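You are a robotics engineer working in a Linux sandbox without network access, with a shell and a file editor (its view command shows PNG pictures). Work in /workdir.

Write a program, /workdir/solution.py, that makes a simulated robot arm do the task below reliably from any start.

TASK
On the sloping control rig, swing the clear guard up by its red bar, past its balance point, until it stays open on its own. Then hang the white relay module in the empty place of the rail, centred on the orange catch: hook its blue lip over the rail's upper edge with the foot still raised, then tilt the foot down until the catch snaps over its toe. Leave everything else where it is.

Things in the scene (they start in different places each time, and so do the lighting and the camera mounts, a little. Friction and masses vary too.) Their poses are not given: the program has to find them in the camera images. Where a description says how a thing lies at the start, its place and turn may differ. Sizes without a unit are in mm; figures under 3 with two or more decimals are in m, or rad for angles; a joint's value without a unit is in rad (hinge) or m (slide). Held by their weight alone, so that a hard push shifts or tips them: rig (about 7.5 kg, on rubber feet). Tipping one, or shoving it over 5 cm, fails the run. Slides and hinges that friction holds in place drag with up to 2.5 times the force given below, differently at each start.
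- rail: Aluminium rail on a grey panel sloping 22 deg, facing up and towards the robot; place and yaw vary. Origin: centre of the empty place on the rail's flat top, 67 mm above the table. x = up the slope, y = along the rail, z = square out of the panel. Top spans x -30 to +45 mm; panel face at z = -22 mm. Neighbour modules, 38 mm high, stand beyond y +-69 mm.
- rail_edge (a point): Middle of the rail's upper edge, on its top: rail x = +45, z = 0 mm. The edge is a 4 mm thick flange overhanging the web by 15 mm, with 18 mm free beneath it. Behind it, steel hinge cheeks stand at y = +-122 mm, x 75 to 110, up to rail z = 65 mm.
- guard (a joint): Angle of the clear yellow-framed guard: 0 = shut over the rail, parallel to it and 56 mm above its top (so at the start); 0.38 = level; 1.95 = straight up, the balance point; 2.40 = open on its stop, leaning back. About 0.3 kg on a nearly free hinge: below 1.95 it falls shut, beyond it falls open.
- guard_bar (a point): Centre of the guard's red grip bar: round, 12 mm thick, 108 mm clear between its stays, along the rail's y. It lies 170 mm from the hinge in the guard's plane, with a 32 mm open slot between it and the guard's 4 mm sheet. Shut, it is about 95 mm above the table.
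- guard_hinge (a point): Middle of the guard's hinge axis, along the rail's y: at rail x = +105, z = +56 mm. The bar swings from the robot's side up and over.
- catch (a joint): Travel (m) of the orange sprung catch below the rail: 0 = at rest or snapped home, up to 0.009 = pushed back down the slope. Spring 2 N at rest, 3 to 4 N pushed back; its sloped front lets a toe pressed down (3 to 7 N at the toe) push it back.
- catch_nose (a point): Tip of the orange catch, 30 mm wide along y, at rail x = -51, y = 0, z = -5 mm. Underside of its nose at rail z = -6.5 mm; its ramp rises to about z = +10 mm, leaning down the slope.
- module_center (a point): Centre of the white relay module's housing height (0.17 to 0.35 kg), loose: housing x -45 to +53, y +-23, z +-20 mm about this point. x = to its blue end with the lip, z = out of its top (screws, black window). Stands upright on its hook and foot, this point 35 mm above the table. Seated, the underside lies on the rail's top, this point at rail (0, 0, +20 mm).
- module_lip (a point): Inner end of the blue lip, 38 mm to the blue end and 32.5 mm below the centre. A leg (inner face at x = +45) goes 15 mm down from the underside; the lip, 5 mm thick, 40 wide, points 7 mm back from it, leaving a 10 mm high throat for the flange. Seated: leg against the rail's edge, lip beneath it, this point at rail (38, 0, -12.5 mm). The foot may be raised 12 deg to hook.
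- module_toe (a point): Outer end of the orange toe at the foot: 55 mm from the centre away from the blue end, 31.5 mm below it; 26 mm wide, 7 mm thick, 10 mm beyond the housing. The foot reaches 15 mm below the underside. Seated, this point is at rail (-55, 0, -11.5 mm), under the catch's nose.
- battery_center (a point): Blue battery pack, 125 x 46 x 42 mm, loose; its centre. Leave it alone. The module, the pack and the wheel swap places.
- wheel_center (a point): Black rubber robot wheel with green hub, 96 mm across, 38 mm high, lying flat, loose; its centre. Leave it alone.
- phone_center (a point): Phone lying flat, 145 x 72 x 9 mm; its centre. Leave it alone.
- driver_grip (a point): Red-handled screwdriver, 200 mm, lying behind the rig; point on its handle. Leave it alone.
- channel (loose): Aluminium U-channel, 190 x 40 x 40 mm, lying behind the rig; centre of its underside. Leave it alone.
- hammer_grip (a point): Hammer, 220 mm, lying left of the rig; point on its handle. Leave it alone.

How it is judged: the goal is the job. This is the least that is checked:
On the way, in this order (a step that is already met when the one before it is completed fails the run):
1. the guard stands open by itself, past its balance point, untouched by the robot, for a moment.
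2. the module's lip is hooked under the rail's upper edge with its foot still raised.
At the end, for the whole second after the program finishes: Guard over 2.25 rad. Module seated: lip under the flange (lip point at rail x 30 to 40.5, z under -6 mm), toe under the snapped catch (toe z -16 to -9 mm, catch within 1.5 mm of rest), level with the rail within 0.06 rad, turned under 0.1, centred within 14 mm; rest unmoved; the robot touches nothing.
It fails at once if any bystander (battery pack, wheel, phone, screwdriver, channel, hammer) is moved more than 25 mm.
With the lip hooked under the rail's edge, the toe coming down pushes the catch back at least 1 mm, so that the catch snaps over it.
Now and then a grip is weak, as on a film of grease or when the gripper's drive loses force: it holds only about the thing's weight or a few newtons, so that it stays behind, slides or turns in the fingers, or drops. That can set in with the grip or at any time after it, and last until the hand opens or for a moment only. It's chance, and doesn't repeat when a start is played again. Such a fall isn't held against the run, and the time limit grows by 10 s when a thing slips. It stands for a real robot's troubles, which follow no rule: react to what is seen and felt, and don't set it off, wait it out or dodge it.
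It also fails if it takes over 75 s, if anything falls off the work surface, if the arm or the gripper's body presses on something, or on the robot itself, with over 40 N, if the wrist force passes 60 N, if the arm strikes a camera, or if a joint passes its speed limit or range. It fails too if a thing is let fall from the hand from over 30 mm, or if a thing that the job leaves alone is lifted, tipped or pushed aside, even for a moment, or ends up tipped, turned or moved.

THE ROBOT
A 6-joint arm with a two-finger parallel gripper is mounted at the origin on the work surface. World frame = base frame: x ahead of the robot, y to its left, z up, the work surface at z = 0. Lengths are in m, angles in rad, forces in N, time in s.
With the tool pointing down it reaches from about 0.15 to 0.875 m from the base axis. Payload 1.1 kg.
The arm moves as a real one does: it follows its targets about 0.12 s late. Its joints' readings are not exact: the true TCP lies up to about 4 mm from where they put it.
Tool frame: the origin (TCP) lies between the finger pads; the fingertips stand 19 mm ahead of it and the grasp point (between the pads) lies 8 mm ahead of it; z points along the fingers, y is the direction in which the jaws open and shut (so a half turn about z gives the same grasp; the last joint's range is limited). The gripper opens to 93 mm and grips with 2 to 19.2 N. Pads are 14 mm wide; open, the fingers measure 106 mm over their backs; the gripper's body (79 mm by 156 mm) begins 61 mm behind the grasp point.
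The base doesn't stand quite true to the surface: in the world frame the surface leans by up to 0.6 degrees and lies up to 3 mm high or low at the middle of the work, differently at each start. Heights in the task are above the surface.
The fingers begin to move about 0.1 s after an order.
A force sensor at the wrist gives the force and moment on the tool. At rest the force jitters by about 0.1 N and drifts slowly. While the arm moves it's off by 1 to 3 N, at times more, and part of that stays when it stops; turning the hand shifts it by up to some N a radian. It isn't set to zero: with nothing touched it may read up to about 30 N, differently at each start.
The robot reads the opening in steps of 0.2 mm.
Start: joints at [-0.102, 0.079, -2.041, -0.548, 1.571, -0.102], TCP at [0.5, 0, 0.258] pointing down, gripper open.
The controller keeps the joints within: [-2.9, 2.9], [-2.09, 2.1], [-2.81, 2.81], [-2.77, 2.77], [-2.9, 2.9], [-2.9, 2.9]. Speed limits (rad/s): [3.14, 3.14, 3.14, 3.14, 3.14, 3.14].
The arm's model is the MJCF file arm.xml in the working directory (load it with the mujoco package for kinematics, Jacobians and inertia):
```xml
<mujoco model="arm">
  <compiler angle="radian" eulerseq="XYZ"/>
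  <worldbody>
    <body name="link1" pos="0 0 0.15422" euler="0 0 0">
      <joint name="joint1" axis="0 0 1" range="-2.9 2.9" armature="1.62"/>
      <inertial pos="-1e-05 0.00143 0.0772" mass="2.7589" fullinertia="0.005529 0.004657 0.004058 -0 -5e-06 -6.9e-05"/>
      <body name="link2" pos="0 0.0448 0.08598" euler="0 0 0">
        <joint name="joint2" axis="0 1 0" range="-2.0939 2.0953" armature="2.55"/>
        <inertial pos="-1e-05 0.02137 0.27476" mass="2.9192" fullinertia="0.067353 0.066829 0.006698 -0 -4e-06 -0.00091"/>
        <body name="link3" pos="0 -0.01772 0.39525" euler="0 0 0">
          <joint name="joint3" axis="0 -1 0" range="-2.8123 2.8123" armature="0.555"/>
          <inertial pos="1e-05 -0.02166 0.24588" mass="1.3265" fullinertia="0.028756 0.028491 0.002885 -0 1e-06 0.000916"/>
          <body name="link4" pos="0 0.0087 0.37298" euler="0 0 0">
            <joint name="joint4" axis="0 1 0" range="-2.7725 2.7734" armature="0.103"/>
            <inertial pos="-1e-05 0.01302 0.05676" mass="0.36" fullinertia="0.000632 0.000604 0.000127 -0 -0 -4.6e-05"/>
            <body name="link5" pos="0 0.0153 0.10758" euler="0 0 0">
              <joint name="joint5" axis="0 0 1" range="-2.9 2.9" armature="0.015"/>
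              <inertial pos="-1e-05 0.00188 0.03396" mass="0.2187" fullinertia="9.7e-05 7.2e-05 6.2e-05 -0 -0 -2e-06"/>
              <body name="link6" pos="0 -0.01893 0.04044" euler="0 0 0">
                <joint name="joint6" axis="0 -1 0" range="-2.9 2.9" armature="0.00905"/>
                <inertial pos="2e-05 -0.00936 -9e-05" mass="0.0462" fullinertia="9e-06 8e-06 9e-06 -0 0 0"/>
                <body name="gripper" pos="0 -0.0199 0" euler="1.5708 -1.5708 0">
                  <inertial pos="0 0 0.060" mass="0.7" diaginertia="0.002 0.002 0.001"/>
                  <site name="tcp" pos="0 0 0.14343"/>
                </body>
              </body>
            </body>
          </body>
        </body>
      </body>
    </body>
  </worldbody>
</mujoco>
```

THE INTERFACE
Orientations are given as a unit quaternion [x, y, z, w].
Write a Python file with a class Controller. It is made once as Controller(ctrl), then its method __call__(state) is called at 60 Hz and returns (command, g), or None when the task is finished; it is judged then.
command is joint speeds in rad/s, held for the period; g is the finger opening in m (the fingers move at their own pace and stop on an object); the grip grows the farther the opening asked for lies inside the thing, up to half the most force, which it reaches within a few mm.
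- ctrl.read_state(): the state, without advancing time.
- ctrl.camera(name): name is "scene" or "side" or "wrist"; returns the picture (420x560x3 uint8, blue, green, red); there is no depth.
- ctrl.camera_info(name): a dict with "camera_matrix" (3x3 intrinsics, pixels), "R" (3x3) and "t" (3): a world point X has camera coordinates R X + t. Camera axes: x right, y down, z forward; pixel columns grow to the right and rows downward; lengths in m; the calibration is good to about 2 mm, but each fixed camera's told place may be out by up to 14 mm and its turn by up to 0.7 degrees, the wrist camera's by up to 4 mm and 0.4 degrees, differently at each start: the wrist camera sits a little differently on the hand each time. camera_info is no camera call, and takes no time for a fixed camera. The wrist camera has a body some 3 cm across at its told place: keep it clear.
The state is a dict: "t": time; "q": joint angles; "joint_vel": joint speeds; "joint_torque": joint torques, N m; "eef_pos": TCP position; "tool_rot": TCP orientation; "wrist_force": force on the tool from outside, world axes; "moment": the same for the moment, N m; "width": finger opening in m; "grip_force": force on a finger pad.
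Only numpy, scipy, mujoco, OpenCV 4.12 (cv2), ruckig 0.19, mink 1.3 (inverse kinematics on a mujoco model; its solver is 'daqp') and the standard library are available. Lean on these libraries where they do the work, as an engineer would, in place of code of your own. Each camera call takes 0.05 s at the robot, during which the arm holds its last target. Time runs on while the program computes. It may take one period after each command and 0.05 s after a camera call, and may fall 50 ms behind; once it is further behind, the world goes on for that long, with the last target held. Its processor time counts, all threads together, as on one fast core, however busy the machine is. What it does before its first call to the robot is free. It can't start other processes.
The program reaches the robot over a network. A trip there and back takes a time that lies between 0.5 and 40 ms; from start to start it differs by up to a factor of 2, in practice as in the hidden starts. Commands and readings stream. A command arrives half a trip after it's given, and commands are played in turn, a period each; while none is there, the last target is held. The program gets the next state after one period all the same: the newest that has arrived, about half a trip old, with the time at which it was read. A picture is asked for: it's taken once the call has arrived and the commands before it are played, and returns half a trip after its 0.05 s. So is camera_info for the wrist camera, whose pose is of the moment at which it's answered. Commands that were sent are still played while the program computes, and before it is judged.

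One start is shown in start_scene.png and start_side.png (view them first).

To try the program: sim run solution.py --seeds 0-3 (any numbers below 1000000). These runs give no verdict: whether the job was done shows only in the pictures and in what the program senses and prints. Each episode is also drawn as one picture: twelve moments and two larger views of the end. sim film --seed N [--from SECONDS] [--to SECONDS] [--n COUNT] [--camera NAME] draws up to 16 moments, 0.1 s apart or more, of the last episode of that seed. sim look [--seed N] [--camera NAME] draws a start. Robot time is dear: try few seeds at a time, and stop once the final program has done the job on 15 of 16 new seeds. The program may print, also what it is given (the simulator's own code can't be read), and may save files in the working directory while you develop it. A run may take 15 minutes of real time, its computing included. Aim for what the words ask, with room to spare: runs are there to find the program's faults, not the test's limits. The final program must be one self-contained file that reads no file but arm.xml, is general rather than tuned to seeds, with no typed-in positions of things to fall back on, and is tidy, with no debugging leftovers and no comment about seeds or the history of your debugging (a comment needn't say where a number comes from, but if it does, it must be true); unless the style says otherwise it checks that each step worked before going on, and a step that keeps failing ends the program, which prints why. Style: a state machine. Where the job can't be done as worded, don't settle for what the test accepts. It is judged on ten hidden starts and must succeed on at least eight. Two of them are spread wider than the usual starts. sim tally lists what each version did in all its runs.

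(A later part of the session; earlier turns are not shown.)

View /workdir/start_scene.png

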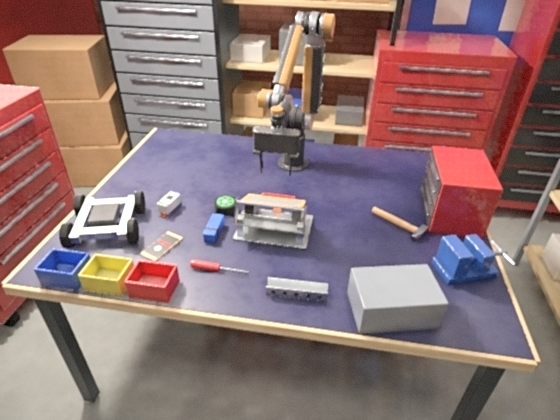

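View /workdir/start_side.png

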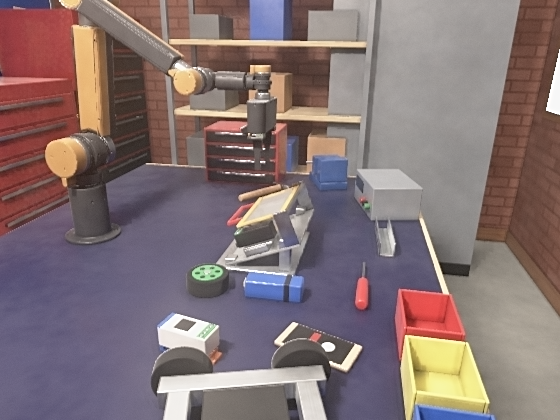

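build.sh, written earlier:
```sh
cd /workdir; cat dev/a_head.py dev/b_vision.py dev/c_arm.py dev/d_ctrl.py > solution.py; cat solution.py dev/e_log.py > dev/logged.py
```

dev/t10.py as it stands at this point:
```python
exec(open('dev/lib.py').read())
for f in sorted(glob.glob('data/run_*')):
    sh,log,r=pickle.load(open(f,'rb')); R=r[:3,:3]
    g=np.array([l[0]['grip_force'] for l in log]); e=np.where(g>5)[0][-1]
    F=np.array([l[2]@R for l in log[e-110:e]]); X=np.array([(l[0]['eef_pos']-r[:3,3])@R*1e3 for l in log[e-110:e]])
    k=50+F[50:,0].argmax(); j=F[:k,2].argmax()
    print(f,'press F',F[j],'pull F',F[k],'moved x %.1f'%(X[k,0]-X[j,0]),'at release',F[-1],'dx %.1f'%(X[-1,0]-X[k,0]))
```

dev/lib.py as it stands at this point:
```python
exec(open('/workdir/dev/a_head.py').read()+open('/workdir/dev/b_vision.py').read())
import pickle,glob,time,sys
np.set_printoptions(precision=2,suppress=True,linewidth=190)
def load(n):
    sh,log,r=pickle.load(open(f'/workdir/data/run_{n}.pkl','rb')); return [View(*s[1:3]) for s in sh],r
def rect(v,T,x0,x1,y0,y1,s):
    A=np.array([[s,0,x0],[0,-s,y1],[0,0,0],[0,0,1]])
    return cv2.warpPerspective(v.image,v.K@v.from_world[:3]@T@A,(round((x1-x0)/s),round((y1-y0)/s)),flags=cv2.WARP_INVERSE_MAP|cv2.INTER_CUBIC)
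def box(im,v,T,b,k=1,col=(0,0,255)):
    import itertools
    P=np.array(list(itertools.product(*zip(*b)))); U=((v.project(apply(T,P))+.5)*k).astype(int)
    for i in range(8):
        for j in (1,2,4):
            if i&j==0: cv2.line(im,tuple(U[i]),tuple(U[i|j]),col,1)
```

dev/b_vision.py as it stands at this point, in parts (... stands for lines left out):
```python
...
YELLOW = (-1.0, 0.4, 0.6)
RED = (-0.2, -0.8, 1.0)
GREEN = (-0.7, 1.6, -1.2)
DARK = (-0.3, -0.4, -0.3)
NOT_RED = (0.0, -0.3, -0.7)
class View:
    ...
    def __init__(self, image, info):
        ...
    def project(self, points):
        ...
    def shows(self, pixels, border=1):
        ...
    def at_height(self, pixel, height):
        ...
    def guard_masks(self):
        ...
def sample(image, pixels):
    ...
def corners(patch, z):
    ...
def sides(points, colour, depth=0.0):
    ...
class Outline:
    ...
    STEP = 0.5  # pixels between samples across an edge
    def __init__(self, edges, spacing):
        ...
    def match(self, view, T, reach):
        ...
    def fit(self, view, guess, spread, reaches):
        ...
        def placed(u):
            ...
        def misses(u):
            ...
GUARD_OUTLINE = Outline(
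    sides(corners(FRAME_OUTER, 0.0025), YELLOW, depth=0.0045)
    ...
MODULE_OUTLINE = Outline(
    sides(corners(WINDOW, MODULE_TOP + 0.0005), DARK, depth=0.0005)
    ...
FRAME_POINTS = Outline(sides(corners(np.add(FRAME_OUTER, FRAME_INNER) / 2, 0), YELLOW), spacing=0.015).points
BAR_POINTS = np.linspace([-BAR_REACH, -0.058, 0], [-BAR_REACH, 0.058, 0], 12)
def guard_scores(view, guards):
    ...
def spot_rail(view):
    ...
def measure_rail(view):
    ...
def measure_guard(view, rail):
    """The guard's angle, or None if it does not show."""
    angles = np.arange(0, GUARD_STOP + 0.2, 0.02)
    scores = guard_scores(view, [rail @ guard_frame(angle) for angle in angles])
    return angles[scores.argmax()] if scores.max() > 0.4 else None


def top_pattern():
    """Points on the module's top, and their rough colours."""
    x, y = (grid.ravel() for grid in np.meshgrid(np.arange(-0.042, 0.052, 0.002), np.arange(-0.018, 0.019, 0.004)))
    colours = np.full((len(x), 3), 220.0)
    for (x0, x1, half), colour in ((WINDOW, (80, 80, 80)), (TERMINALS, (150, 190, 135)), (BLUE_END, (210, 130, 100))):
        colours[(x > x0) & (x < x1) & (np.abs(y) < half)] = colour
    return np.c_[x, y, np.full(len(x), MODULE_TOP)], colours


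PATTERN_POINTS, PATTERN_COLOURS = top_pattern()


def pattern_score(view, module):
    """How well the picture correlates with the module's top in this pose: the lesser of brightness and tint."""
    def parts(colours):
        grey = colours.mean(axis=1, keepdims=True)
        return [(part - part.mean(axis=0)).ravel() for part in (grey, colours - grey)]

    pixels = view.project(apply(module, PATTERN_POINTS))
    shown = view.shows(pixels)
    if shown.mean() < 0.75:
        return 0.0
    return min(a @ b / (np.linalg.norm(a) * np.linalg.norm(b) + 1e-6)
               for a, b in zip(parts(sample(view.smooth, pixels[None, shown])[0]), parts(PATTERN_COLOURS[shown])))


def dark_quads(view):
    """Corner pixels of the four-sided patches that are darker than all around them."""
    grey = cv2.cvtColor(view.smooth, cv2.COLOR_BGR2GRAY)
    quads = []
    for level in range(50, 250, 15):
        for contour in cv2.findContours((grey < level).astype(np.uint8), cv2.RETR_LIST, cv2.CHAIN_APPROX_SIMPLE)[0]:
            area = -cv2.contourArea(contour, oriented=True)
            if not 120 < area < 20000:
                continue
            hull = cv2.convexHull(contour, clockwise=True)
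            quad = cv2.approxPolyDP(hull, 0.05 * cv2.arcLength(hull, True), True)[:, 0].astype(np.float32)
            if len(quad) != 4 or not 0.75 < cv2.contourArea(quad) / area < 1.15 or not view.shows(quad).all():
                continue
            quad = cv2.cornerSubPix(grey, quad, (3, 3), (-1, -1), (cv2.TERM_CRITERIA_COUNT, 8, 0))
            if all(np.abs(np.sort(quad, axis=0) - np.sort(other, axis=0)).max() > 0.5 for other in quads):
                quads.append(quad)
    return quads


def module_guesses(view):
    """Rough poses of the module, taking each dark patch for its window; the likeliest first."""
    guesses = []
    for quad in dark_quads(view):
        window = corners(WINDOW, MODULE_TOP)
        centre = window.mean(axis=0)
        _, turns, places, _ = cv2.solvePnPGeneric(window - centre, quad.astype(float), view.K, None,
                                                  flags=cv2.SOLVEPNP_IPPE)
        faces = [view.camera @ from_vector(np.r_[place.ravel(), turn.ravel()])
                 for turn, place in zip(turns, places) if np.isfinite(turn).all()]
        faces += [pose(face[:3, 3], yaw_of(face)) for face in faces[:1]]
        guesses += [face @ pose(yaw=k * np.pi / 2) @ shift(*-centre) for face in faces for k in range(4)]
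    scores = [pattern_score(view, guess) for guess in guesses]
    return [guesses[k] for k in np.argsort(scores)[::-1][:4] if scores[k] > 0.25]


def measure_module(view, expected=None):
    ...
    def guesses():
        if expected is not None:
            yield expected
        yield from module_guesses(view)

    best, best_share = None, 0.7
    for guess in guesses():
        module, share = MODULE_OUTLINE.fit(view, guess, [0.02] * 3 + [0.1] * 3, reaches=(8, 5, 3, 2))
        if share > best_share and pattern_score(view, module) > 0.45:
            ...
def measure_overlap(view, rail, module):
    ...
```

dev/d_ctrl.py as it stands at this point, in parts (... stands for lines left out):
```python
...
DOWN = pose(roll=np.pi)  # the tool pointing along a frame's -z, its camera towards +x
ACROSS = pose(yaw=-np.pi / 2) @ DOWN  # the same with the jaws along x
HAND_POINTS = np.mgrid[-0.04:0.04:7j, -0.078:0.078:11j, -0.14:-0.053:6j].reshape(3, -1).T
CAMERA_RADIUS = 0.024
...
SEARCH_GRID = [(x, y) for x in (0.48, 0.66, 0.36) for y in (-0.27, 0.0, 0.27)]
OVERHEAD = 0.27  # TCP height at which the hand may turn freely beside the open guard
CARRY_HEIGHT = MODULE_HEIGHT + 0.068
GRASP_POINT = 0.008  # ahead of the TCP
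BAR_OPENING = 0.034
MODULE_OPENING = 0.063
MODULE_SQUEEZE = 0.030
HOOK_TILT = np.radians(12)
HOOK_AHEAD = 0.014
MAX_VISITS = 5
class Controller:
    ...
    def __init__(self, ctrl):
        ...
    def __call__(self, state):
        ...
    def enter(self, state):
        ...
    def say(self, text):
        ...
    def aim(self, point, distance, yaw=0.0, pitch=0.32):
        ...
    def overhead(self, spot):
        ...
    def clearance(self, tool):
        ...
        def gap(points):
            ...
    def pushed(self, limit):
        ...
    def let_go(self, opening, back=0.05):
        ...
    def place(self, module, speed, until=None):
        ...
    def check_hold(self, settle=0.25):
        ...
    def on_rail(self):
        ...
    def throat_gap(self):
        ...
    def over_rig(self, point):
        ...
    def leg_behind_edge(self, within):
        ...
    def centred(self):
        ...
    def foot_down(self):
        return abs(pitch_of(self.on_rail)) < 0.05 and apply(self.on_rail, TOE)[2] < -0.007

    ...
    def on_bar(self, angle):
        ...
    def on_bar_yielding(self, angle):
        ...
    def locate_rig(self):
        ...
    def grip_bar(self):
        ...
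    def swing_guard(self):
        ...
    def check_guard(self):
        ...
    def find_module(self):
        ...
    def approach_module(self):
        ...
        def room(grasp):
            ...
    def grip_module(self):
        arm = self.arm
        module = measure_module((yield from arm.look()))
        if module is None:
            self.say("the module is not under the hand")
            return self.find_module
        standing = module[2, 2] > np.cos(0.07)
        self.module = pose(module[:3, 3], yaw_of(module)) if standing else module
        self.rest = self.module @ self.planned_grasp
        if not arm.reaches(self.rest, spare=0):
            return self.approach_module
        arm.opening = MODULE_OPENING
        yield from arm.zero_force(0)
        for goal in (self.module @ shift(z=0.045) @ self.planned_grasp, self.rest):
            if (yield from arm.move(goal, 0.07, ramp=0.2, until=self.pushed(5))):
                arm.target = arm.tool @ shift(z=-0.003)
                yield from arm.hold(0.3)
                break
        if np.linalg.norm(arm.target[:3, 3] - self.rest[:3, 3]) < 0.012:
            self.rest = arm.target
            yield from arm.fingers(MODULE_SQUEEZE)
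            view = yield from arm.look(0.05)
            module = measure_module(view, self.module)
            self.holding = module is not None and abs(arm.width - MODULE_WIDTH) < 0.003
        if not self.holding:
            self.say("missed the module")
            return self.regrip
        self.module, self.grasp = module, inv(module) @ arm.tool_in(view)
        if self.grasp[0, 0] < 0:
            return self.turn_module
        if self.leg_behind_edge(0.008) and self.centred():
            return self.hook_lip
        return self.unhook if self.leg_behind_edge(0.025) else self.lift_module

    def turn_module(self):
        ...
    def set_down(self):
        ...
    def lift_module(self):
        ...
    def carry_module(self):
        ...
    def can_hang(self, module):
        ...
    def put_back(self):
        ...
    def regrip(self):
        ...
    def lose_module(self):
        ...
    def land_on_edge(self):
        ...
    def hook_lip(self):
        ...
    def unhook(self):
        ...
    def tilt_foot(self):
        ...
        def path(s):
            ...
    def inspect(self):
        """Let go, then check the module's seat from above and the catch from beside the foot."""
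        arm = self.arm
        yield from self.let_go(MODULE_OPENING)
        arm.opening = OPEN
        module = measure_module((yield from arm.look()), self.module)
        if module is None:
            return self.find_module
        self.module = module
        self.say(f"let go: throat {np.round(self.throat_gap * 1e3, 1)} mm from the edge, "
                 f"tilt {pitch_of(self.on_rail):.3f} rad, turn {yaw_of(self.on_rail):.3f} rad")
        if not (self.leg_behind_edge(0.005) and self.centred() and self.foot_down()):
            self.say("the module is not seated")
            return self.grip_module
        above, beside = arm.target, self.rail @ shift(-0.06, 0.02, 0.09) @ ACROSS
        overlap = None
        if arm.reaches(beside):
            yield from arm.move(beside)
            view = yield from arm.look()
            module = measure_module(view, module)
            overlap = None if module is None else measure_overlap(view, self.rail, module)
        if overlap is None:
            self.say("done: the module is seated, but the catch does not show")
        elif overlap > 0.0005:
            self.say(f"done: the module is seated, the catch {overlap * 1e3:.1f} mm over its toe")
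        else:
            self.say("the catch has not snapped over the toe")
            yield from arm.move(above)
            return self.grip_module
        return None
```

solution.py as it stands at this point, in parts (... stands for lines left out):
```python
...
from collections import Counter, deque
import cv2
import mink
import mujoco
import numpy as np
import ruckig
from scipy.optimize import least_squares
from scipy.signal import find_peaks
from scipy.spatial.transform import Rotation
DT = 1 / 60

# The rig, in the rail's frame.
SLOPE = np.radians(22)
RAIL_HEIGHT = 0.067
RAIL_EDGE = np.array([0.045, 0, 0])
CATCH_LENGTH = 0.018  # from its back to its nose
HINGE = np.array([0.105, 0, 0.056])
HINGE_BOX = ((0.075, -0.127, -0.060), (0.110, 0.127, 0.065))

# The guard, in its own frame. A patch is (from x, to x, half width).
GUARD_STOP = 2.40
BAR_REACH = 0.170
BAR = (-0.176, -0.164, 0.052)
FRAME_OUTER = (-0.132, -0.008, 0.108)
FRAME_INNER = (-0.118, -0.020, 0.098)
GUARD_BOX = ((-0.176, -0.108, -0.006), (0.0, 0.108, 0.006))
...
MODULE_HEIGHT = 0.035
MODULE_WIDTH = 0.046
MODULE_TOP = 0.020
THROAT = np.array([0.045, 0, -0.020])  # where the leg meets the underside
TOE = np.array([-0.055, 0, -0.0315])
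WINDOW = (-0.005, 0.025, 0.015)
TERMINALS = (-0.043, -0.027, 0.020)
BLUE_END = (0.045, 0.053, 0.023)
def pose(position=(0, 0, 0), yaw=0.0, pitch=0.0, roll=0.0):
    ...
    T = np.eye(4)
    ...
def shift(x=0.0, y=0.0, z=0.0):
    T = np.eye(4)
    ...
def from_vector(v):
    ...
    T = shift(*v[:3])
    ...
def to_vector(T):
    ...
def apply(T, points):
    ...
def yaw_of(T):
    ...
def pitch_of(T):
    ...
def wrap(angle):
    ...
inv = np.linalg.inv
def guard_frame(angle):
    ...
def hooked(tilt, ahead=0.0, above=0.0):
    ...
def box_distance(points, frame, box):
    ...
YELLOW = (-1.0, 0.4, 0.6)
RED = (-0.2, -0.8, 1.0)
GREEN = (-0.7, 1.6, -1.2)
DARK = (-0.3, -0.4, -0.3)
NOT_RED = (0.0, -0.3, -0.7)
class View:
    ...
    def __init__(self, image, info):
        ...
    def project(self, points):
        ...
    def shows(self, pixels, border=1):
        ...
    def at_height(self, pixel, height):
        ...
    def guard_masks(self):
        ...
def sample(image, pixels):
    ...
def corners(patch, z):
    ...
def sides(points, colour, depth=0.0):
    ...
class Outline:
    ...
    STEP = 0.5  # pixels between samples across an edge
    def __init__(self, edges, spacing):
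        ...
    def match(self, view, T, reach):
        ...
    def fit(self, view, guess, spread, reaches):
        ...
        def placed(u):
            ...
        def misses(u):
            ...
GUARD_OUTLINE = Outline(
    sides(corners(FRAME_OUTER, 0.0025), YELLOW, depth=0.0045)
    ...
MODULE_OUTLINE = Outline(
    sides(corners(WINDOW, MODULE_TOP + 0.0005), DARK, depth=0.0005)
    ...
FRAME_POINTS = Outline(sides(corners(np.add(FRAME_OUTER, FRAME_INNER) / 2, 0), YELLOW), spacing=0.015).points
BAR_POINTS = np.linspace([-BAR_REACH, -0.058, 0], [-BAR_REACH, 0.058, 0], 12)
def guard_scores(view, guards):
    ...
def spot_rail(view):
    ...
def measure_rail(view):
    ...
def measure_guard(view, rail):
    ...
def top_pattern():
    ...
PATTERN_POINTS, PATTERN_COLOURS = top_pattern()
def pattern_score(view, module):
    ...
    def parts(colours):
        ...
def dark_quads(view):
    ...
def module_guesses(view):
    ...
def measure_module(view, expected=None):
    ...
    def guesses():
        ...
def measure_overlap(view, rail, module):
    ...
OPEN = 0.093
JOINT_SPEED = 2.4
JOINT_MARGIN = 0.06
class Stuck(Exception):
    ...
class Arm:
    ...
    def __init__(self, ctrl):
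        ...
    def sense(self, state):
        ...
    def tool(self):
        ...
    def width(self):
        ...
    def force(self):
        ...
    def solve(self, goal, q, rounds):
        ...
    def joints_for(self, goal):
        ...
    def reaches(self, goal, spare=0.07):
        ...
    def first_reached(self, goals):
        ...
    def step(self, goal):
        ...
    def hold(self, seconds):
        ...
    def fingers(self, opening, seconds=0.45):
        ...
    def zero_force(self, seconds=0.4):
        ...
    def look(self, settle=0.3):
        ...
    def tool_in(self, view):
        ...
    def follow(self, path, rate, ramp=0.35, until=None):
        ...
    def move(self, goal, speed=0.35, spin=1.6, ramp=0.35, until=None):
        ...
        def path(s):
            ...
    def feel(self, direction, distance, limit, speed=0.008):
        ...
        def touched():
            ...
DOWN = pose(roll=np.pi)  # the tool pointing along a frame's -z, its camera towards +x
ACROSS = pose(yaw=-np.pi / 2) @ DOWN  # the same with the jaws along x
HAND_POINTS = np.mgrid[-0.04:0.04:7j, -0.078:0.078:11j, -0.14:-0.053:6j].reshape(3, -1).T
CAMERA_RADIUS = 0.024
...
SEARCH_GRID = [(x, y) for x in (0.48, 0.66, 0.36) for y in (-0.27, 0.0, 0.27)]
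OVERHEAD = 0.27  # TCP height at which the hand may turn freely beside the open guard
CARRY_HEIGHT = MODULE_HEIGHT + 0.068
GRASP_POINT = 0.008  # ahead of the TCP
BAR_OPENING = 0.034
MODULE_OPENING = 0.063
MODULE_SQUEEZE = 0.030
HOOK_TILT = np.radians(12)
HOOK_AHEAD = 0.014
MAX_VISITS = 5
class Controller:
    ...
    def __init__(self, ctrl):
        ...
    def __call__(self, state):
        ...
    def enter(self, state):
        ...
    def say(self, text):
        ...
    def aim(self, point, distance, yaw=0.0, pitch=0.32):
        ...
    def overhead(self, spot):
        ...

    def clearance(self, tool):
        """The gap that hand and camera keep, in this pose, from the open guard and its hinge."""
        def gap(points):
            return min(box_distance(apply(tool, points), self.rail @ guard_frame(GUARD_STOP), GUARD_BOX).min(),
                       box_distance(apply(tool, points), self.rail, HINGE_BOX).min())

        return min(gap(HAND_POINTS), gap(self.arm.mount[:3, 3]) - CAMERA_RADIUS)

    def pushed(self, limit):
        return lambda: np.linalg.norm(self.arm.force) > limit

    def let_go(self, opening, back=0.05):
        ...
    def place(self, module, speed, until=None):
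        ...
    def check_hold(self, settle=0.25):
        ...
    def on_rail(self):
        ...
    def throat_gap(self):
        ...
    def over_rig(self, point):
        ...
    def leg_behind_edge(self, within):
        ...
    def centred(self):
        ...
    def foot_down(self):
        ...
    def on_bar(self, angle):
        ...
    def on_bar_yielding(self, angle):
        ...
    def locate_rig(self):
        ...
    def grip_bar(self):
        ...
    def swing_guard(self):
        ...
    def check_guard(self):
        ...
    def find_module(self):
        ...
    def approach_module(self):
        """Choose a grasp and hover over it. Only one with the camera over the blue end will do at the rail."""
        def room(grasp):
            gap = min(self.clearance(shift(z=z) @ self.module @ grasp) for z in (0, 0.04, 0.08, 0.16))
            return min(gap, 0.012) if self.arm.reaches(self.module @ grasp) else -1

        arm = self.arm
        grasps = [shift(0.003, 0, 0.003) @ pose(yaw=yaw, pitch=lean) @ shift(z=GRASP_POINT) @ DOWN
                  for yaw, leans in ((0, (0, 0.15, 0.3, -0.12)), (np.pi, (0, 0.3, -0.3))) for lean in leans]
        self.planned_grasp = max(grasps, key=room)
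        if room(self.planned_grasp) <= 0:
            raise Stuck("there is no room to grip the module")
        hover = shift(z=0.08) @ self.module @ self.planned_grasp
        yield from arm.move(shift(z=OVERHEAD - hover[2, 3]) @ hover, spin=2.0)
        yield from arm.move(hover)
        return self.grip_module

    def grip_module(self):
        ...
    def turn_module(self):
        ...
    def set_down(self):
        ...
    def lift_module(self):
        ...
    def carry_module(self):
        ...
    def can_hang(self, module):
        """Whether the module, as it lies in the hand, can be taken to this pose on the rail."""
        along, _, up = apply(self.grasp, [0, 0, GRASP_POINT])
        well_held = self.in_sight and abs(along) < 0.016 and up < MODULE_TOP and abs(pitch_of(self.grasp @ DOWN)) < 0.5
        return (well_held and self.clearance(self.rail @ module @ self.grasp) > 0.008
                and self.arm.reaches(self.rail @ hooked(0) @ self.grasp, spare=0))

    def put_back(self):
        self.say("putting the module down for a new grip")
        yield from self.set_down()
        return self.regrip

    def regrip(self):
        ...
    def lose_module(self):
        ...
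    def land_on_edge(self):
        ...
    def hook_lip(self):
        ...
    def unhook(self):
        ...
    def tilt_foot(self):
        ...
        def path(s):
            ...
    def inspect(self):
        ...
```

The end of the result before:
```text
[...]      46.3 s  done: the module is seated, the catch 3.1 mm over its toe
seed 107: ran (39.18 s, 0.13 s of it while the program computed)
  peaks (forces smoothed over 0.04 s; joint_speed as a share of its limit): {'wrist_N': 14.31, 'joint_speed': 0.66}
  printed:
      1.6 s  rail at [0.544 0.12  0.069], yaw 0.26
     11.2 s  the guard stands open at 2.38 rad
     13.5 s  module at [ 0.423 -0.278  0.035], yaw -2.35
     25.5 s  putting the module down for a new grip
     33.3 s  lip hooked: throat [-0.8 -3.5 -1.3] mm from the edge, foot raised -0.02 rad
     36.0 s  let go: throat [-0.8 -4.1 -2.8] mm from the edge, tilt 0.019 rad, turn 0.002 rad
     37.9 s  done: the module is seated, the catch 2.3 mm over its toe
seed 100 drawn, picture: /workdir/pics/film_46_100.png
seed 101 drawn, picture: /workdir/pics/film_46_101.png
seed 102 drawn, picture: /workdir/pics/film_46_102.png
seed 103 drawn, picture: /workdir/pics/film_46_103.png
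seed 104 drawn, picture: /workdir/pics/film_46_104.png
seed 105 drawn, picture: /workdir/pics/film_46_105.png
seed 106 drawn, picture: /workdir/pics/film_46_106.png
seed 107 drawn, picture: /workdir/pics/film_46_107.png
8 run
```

```bash
cd /workdir; sim film --seed 107 --from 17 --to 32 --n 16 --camera wrist; ls -t pics | head -1 | xargs -I{} cp pics/{} m.png
```

View /workdir/m.png

```text
picture: /workdir/pics/part_1_107.png
```

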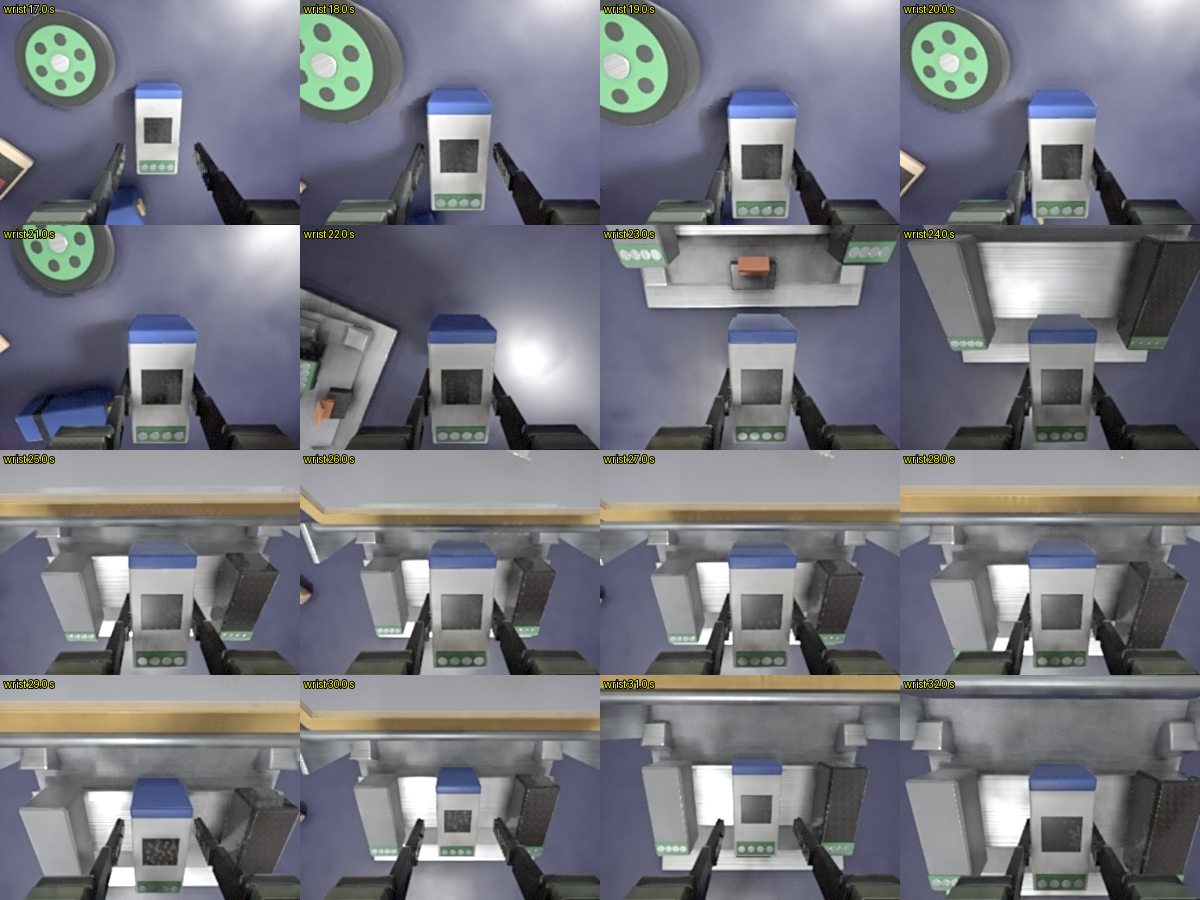

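```bash
cd /workdir; cat > dev/t11.py <<'E'
exec(open('dev/t9.py').read().split('for x in')[0])
c.rail=r=pose((.544,.12,.069),.26,SLOPE)
for dz,dx,p in ((0,0,0),(-.004,0,-.02),(-.006,.003,-.03),(0,0,-.12),(-.004,0,-.14),(0,0,.3)):
    G=shift(.003+dx,0,.003+dz)@pose(pitch=p)@shift(z=.008)@DOWN
    print(dz,dx,p,'clearance mm %.1f'%(1e3*c.clearance(r@hooked(HOOK_TILT,HOOK_AHEAD)@G)),a.reaches(r@hooked(0)@G,0))
E
python dev/t11.py; python - <<'E'
exec(open('dev/ed.py').read())
e=Ed('a_head.py')
e.rep("HINGE_BOX = ((0.075, -0.127, -0.060), (0.110, 0.127, 0.065))","""HINGE_BOXES = (((0.075, -0.127, -0.060), (0.110, -0.117, 0.065)),  # opposite corners: the two cheeks, the rod
               ((0.075, 0.117, -0.060), (0.110, 0.127, 0.065)),
               ((0.098, -0.127, 0.049), (0.112, 0.127, 0.063)))""")
e=Ed('d_ctrl.py')
e.between("        def gap(points):","        return min(gap(HAND",'''        def gap(points):
            return min(box_distance(apply(tool, points), frame, box).min() for frame, box in boxes)

        boxes = [(self.rail @ guard_frame(GUARD_STOP), GUARD_BOX)] + [(self.rail, box) for box in HINGE_BOXES]
''')
E
sh dev/build.sh; echo after; python dev/t11.py; md5sum solution.py; sim run solution.py --seeds 107 | grep -v drawn
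```

```text
0 0 0 clearance mm 14.3 True
-0.004 0 -0.02 clearance mm 8.8 True
-0.006 0.003 -0.03 clearance mm 3.7 True
0 0 -0.12 clearance mm -4.5 True
-0.004 0 -0.14 clearance mm -9.9 True
0 0 0.3 clearance mm 33.2 True
after
0 0 0 clearance mm 14.3 True
-0.004 0 -0.02 clearance mm 8.8 True
-0.006 0.003 -0.03 clearance mm 3.7 True
0 0 -0.12 clearance mm -4.5 True
-0.004 0 -0.14 clearance mm -9.9 True
0 0 0.3 clearance mm 50.9 True
71a319b4f44a3259ede1d314bf76890f  solution.py
seed 107: ran (38.35 s, 0.18 s of it while the program computed)
  peaks (forces smoothed over 0.04 s; joint_speed as a share of its limit): {'wrist_N': 14.36, 'joint_speed': 0.66}
  printed:
      1.6 s  rail at [0.544 0.12  0.069], yaw 0.26
     11.2 s  the guard stands open at 2.38 rad
     13.5 s  module at [ 0.423 -0.278  0.035], yaw -2.35
     32.4 s  lip hooked: throat [-0.7 -1.5 -1.2] mm from the edge, foot raised -0.02 rad
     35.2 s  let go: throat [-0.3 -2.1 -1.8] mm from the edge, tilt 0.026 rad, turn 0.002 rad
     37.0 s  done: the module is seated, the catch 2.6 mm over its toe
1 run
```

```bash
cd /workdir; python - <<'E'
exec(open('dev/ed.py').read())
e=Ed('d_ctrl.py')
e.rep("((0, (0, 0.15, 0.3, -0.12)),","((0, (0.12, 0.3, 0.02)),")
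e.rep('''        """Choose a grasp and hover over it. Only one with the camera over the blue end will do at the rail."""
''','''        """Choose a grasp and hover over it.

        Only one with the camera over the blue end will do at the rail, where its lean keeps the camera off the guard.
        """
''')
e.between("        return (well_held and","    def put_back",'''        has_room = (self.clearance(self.rail @ module @ self.grasp) > 0.003
                    and self.arm.reaches(self.rail @ hooked(0) @ self.grasp, spare=0))
        if not (well_held and has_room):
            self.say("this grip leaves no room at the rail" if well_held else "the module lies badly in the hand")
        return well_held and has_room

''')
E
sh dev/build.sh; sed -i 's/^for dz,dx,p in .*/for dz,dx,p in ((0,0,.12),(-.006,.003,.09),(0,0,.02),(-.006,.003,-.01)):/' dev/t11.py; python dev/t11.py
cat >> dev/t11.py <<'E'
for x in (.42,.45,.48):
    r=pose((x,0.,.067),.1,SLOPE); print(x,[bool(a.reaches(r@hooked(0)@shift(.003,0,.003)@pose(pitch=p)@shift(z=.008)@DOWN,0)) for p in (.02,.12,.3)])
E
python dev/t11.py | tail -3; awk 'length>120' solution.py; sim run dev/logged.py --seeds 107 | grep -v drawn
```

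```text
0 0 0.12 clearance mm 32.9 True
-0.006 0.003 0.09 clearance mm 22.3 True
0 0 0.02 clearance mm 17.4 True
-0.006 0.003 -0.01 clearance mm 6.8 True
0.42 [True, True, True]
0.45 [True, True, True]
0.48 [True, True, True]
seed 107: ran (38.37 s, 0.15 s of it while the program computed)
  peaks (forces smoothed over 0.04 s; joint_speed as a share of its limit): {'wrist_N': 9.41, 'joint_speed': 0.65}
  printed:
    id 34206
      1.6 s  rail at [0.544 0.12  0.069], yaw 0.26
     11.2 s  the guard stands open at 2.38 rad
     13.5 s  module at [ 0.423 -0.278  0.035], yaw -2.35
     30.8 s  lip hooked: throat [ 0.6 -0.   2.1] mm from the edge, foot raised 0.21 rad
     35.1 s  let go: throat [-0.2  0.6 -1.3] mm from the edge, tilt 0.016 rad, turn 0.002 rad
     37.0 s  done: the module is seated, the catch 2.2 mm over its toe
1 run
```

```bash
cd /workdir; md5sum solution.py; sim run solution.py --seeds 200-207
```

```text
b98aa69953620be3eced186880ccb15b  solution.py
seed 200: ran (40.34 s)
  peaks (forces smoothed over 0.04 s; joint_speed as a share of its limit): {'wrist_N': 10.57, 'joint_speed': 0.57}
  printed:
      1.8 s  rail at [0.519 0.239 0.071], yaw -0.02
     11.5 s  the guard stands open at 2.38 rad
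     14.0 s  module at [ 0.672 -0.177  0.035], yaw 1.26
     32.5 s  lip hooked: throat [ 2.4 -0.1  2.4] mm from the edge, foot raised 0.20 rad
     37.2 s  let go: throat [ 1.3  0.3 -0.5] mm from the edge, tilt 0.035 rad, turn 0.000 rad
     39.0 s  done: the module is seated, the catch 2.7 mm over its toe
seed 201: ran (37.42 s)
  peaks (forces smoothed over 0.04 s; joint_speed as a share of its limit): {'wrist_N': 9.74, 'joint_speed': 0.56}
  printed:
      1.5 s  rail at [0.527 0.116 0.067], yaw 0.18
     11.2 s  the guard stands open at 2.38 rad
     13.5 s  module at [ 0.434 -0.211  0.035], yaw 1.55
     29.7 s  lip hooked: throat [ 2.  -0.1  2. ] mm from the edge, foot raised 0.21 rad
     34.3 s  let go: throat [ 1.6 -0.4  0.2] mm from the edge, tilt 0.035 rad, turn -0.000 rad
     36.1 s  done: the module is seated, the catch 2.3 mm over its toe
seed 202: ran (37.59 s)
  peaks (forces smoothed over 0.04 s; joint_speed as a share of its limit): {'wrist_N': 11.17, 'joint_speed': 0.58}
  printed:
      1.5 s  rail at [0.601 0.136 0.067], yaw 0.23
     11.2 s  the guard stands open at 2.42 rad
     13.4 s  module at [ 0.483 -0.118  0.035], yaw 1.97
     29.9 s  lip hooked: throat [ 1.8 -0.   2.2] mm from the edge, foot raised 0.21 rad
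     34.4 s  let go: throat [ 0.7 -0.2 -1.4] mm from the edge, tilt 0.019 rad, turn -0.000 rad
     36.3 s  done: the module is seated, the catch 2.2 mm over its toe
seed 203: ran (38.04 s)
  peaks (forces smoothed over 0.04 s; joint_speed as a share of its limit): {'wrist_N': 10.52, 'joint_speed': 0.57}
  printed:
      1.5 s  rail at [0.633 0.053 0.069], yaw 0.00
     11.2 s  the guard stands open at 2.38 rad
     13.5 s  module at [ 0.553 -0.344  0.035], yaw 0.39
     30.3 s  lip hooked: throat [ 1.7 -0.3  2. ] mm from the edge, foot raised 0.21 rad
     34.9 s  let go: throat [ 1.7 -0.2  0.2] mm from the edge, tilt 0.040 rad, turn -0.002 rad
     36.7 s  done: the module is seated, the catch 2.5 mm over its toe
seed 204: ran (42.33 s)
  peaks (forces smoothed over 0.04 s; joint_speed as a share of its limit): {'wrist_N': 10.87, 'joint_speed': 0.58}
  printed:
      5.3 s  rail at [0.593 0.245 0.072], yaw 0.00
     15.0 s  the guard stands open at 2.40 rad
     17.4 s  module at [ 0.524 -0.185  0.035], yaw -0.63
     34.6 s  lip hooked: throat [2.  0.  2.5] mm from the edge, foot raised 0.20 rad
     39.2 s  let go: throat [ 1.7 -0.   0.9] mm from the edge, tilt 0.034 rad, turn -0.000 rad
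     41.0 s  done: the module is seated, the catch 2.5 mm over its toe
seed 205: ran (43.14 s, 0.07 s of it while the program computed)
  peaks (forces smoothed over 0.04 s; joint_speed as a share of its limit): {'wrist_N': 17.09, 'joint_speed': 0.62}
  printed:
      1.6 s  rail at [0.599 0.177 0.073], yaw -0.02
     11.4 s  the guard stands open at 2.38 rad
     13.8 s  module at [ 0.48  -0.147  0.035], yaw -0.71
     19.1 s  weak hold: slid 16.1 mm, turned 0.01 rad, grip 6.9 N
     19.1 s  putting the module down for a new grip
     35.4 s  lip hooked: throat [1.3 0.1 2.5] mm from the edge, foot raised 0.21 rad
     40.0 s  let go: throat [0.3 0.3 0.4] mm from the edge, tilt 0.025 rad, turn -0.000 rad
     41.8 s  done: the module is seated, the catch 2.5 mm over its toe
seed 206: ran (39.36 s, 0.32 s of it while the program computed)
  peaks (forces smoothed over 0.04 s; joint_speed as a share of its limit): {'wrist_N': 9.39, 'joint_speed': 0.62}
  printed:
      1.5 s  rail at [0.597 0.033 0.068], yaw 0.05
     11.2 s  the guard stands open at 2.36 rad
     13.4 s  module at [ 0.389 -0.273  0.035], yaw 1.57
     27.0 s  the module's top does not show in the hand
     27.0 s  the module lies badly in the hand
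     31.7 s  lip hooked: throat [-0.3 -0.4 -2.7] mm from the edge, foot raised -0.01 rad
     34.6 s  weak hold: slid 7.4 mm, turned 0.02 rad, grip 9.6 N
     36.2 s  let go: throat [ 1.2 -0.3 -1.2] mm from the edge, tilt 0.043 rad, turn 0.001 rad
     38.1 s  done: the module is seated, the catch 3.0 mm over its toe
seed 207: ran (38.25 s)
  peaks (forces smoothed over 0.04 s; joint_speed as a share of its limit): {'wrist_N': 18.14, 'joint_speed': 0.56}
  printed:
      1.6 s  rail at [0.498 0.183 0.074], yaw 0.17
     11.3 s  the guard stands open at 2.38 rad
     13.7 s  module at [ 0.542 -0.078  0.035], yaw 1.14
     30.6 s  lip hooked: throat [1.3 0.1 2.8] mm from the edge, foot raised 0.20 rad
     35.1 s  let go: throat [ 0.6 -0.   1.3] mm from the edge, tilt 0.024 rad, turn 0.001 rad
     37.0 s  done: the module is seated, the catch 2.2 mm over its toe
seed 200 drawn, picture: /workdir/pics/film_56_200.png
seed 201 drawn, picture: /workdir/pics/film_56_201.png
seed 202 drawn, picture: /workdir/pics/film_56_202.png
seed 203 drawn, picture: /workdir/pics/film_56_203.png
seed 204 drawn, picture: /workdir/pics/film_56_204.png
seed 205 drawn, picture: /workdir/pics/film_56_205.png
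seed 206 drawn, picture: /workdir/pics/film_56_206.png
seed 207 drawn, picture: /workdir/pics/film_56_207.png
8 run
```

```bash
cd /workdir; sim film --seed 206 --from 24 --to 28.4 --n 12 --camera wrist; ls -t pics | head -1 | xargs -I{} cp pics/{} m.png
```

View /workdir/m.png

```text
picture: /workdir/pics/part_2_206.png
```

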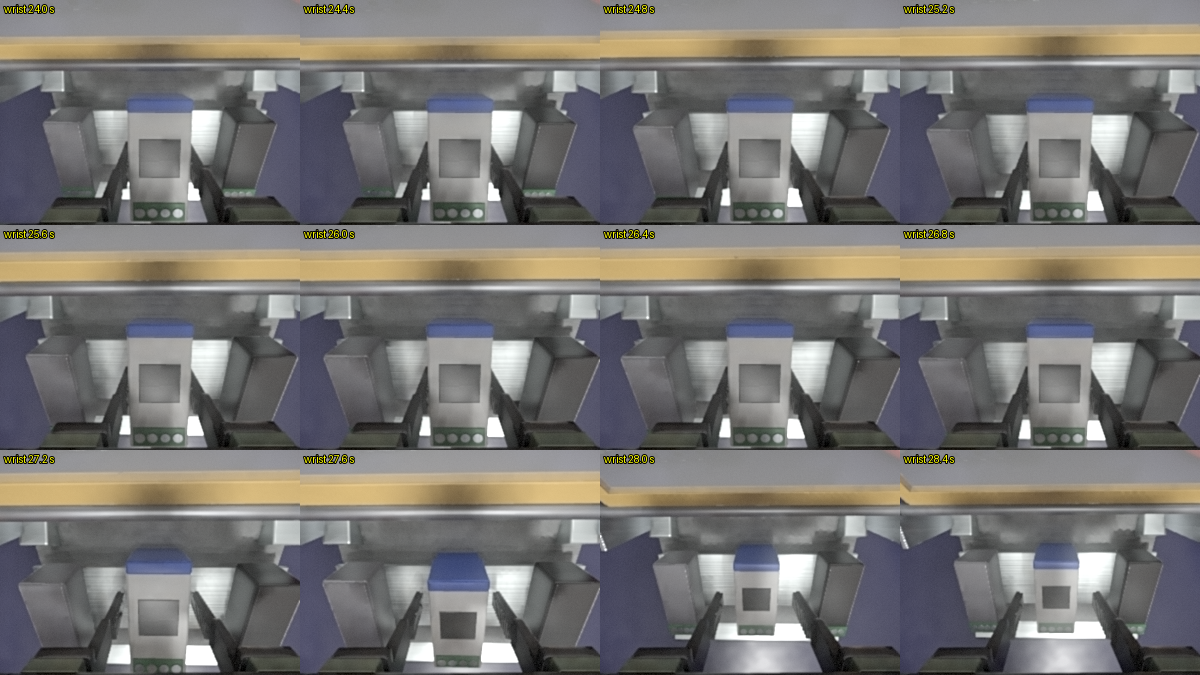

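```bash
cd /workdir; sim run dev/logged.py --seeds 206 | grep -v drawn | tee /tmp/o.txt; ID=$(grep -o 'id [0-9]*' /tmp/o.txt | head -1 | cut -c4-); cat > dev/t12.py <<'E'
exec(open('dev/lib.py').read())
V,r=load(sys.argv[1]); m=measure_module(V[5]); C=inv(V[5].camera)@m; o=[]
for k in range(5,12):
    v=V[k]; m,sh=MODULE_OUTLINE.fit(v,v.camera@C,[.02]*3+[.1]*3,(8,5,3,2)); print(k,'share %.2f pat %.2f'%(sh,pattern_score(v,m)),to_vector(inv(v.camera@C)@m)*1e3,len(module_guesses(v)))
    im=cv2.resize(v.image,None,fx=3,fy=3,interpolation=cv2.INTER_CUBIC)
    for u in MODULE_OUTLINE.match(v,m,3)[2]: cv2.circle(im,(int(u[0]*3+1),int(u[1]*3+1)),2,(0,0,255),-1)
    o.append(im[450:,620:1120])
cv2.imwrite('m.png',np.hstack(o[3:]))
E
python dev/t12.py $ID
```

View /workdir/m.png

```text
seed 206: ran (44.22 s, 0.67 s of it while the program computed)
  peaks (forces smoothed over 0.04 s; joint_speed as a share of its limit): {'wrist_N': 13.43, 'joint_speed': 0.62}
  printed:
    id 98706
      1.5 s  rail at [0.597 0.033 0.068], yaw 0.05
     11.2 s  the guard stands open at 2.36 rad
     13.4 s  module at [ 0.389 -0.273  0.035], yaw 1.57
     27.0 s  the module's top does not show in the hand
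     27.0 s  the module lies badly in the hand
     31.7 s  lip hooked: throat [ 0.5  0.  -1. ] mm from the edge, foot raised -0.03 rad
     34.6 s  let go: throat [1.9 0.  0.3] mm from the edge, tilt 0.056 rad, turn 0.000 rad
     34.6 s  the module is not seated
     38.1 s  lip hooked: throat [ 0.9 -0.5 -0.6] mm from the edge, foot raised -0.03 rad
     41.0 s  let go: throat [ 1.2 -0.3 -1.3] mm from the edge, tilt 0.039 rad, turn 0.004 rad
     42.8 s  done: the module is seated, the catch 3.0 mm over its toe
1 run
5 share 0.94 pat 0.87 [ 0.01  0.    0.01 -0.08 -0.23 -0.  ] 2
6 share 0.96 pat 0.86 [ 0.03 -0.06  0.04 -1.66 -0.9   1.79] 4
7 share 0.92 pat 0.88 [ 0.05 -0.08  0.07 -2.62 -1.92  1.7 ] 4
8 share 1.01 pat 0.65 [-0.24 -0.18  0.01 -5.44  1.7   4.69] 4
9 share 1.00 pat 0.45 [ 0.21 -0.25  0.61 -9.95 -6.81  5.61] 4
10 share 1.01 pat 0.43 [  0.33  -0.04   0.73  -0.94 -12.06   2.88] 0
11 share 0.26 pat 0.34 [ -0.13  -2.85  -0.92 -16.39   3.58   7.66] 4
```

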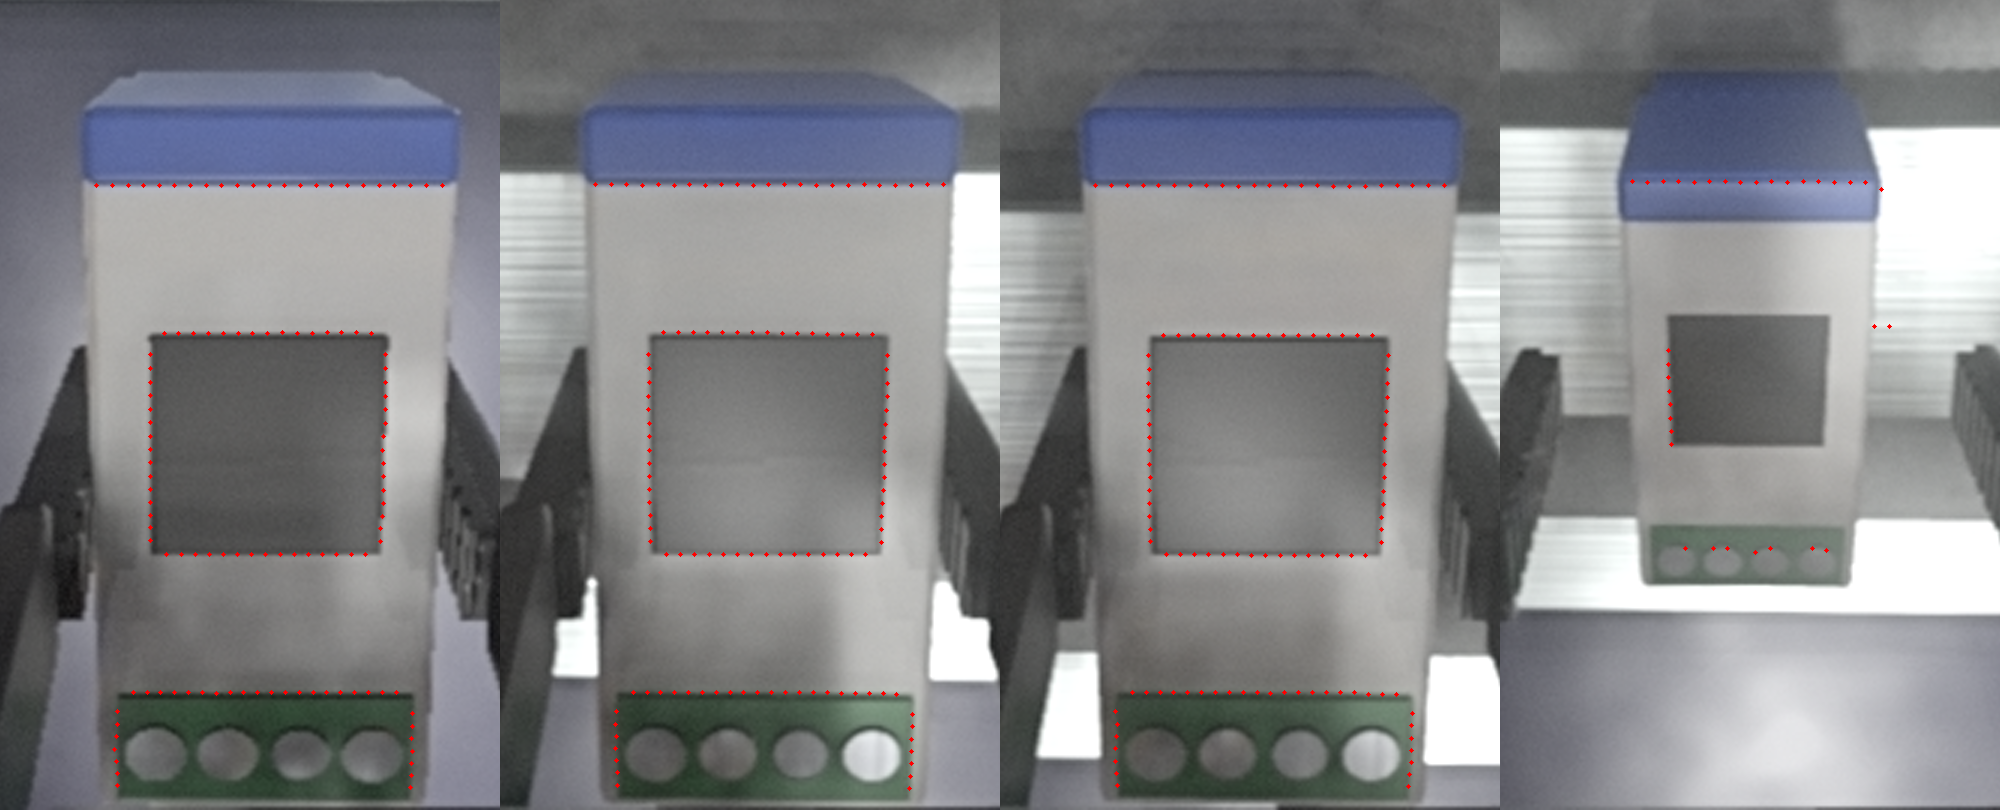

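```bash
cd /workdir; python - <<'E'
exec(open('dev/ed.py').read())
e=Ed('b_vision.py')
e.between("def top_pattern","def dark_quads",'''def top_pattern():
    """Points on the module's top, and their rough tints."""
    x, y = (grid.ravel() for grid in np.meshgrid(np.arange(-0.042, 0.052, 0.002), np.arange(-0.018, 0.019, 0.004)))
    colours = np.full((len(x), 3), 220.0)
    for (x0, x1, half), colour in ((TERMINALS, (150, 190, 135)), (BLUE_END, (210, 130, 100))):
        colours[(x > x0) & (x < x1) & (np.abs(y) < half)] = colour
    return np.c_[x, y, np.full(len(x), MODULE_TOP)], colours


PATTERN_POINTS, PATTERN_COLOURS = top_pattern()


def pattern_score(view, module):
    """How well the picture correlates with the module's top in this pose: in tint, which glare leaves alone."""
    def tints(colours):
        tint = colours - colours.mean(axis=1, keepdims=True)
        return (tint - tint.mean(axis=0)).ravel()

    pixels = view.project(apply(module, PATTERN_POINTS))
    shown = view.shows(pixels)
    if shown.mean() < 0.75:
        return 0.0
    seen, known = tints(sample(view.smooth, pixels[None, shown])[0]), tints(PATTERN_COLOURS[shown])
    return seen @ known / (np.linalg.norm(seen) * np.linalg.norm(known) + 1e-6)


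''')
e.rep('that are darker than all around them."""','that are, at least along their rim, darker than all around."""')
e.rep('''    for level in range(50, 250, 15):
        for contour in cv2.findContours((grey < level).astype''','''    for dark in [grey < level for level in range(50, 250, 15)] + [grey < cv2.blur(grey, (9, 9)) - 3]:
        for contour in cv2.findContours(dark.astype''')
e.rep("[:4] if scores[k] > 0.25]","[:5] if scores[k] > 0.3]")
e.rep("pattern_score(view, module) > 0.45","pattern_score(view, module) > 0.65")
e=Ed('d_ctrl.py')
e.rep("return abs(pitch_of(self.on_rail)) < 0.05 and","return -0.04 < pitch_of(self.on_rail) < 0.09 and")
e.rep('''        module = measure_module((yield from arm.look()))
        if module is None:
            self.say("the module is not under''','''        module = measure_module((yield from arm.look()), self.module)
        if module is None:
            self.say("the module is not under''')
E
cat > dev/cal4.py <<'E'
exec(open('dev/lib.py').read())
D=[]
for f in sorted(glob.glob('data/run_*')):
    V,r=load(f[9:14])
    for k in (4,5,-3,-2,-1):
        m=measure_module(V[k])
        if m is None: print('none',f,k); continue
        D.append((k,V[k],m,np.eye(4) if k>0 else r))
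def ev(w,t,hw=.0005,hg=.001):
    O=Outline(sides(corners(np.array(w)/1e3,.02+hw),DARK,hw)+sides(corners(np.array(t)/1e3,.02+hg),GREEN,hg)+sides(corners(BLUE_END,.02),NOT_RED)[3:],.002); R={}
    for k,v,m,ref in D:
        T,s=O.fit(v,m,[.02]*3+[.1]*3,(3,2)); p,n,f=O.match(v,T,2); e=np.sum((v.project(apply(T,p))-f)*n,1)
        R.setdefault(k,[]).append((pitch_of(inv(ref)@T)*1e3,(inv(ref)@T)[2,3]*1e3,np.sqrt(np.mean(e**2))))
    print(w,t,hw,hg,' | '.join('%d: %.0f+-%.0f z%.1f e%.2f'%(k,np.mean(x,0)[0],np.std(x,0)[0],*np.mean(x,0)[1:]) for k,x in R.items()))
ev((-5,25,15),(-43,-27,20)); ev((-5,25,15),(-43,-27,19.8)); ev((-5,25,15),(-43,-27,19.6)); ev((-5,25,15),(-43,-27,20),.0005,.0005); ev((-5,25,15),(-43,-27,20),.001,.0006);ev((-5,25,15),(-43,-27,20),.001,.001)
E
python dev/cal4.py
```

```text
(-5, 25, 15) (-43, -27, 20) 0.0005 0.001 4: 13+-14 z34.3 e0.29 | 5: 14+-14 z36.5 e0.36 | -3: 14+-8 z19.0 e0.38 | -2: 13+-33 z17.8 e0.35 | -1: -2+-14 z16.8 e0.25
(-5, 25, 15) (-43, -27, 19.8) 0.0005 0.001 4: 13+-14 z34.4 e0.37 | 5: 14+-14 z36.5 e0.47 | -3: 14+-8 z19.0 e0.48 | -2: 14+-33 z17.9 e0.42 | -1: -3+-16 z16.8 e0.31
(-5, 25, 15) (-43, -27, 19.6) 0.0005 0.001 4: 13+-14 z34.4 e0.45 | 5: 14+-14 z36.5 e0.53 | -3: 14+-7 z19.0 e0.59 | -2: 13+-33 z17.9 e0.49 | -1: -2+-18 z16.7 e0.39
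(-5, 25, 15) (-43, -27, 20) 0.0005 0.0005 4: 1+-12 z34.0 e0.30 | 5: 4+-13 z36.3 e0.43 | -3: 3+-6 z18.8 e0.51 | -2: 1+-34 z17.4 e0.35 | -1: -6+-15 z16.9 e0.29
(-5, 25, 15) (-43, -27, 20) 0.001 0.0006 4: -4+-12 z33.3 e0.32 | 5: -2+-9 z35.6 e0.43 | -3: -4+-7 z18.0 e0.46 | -2: -6+-35 z16.8 e0.36 | -1: 3+-15 z16.2 e0.35
(-5, 25, 15) (-43, -27, 20) 0.001 0.001 4: 5+-12 z33.6 e0.30 | 5: 6+-9 z35.8 e0.36 | -3: 4+-7 z18.2 e0.36 | -2: 4+-35 z17.1 e0.34 | -1: 5+-15 z16.2 e0.31
```

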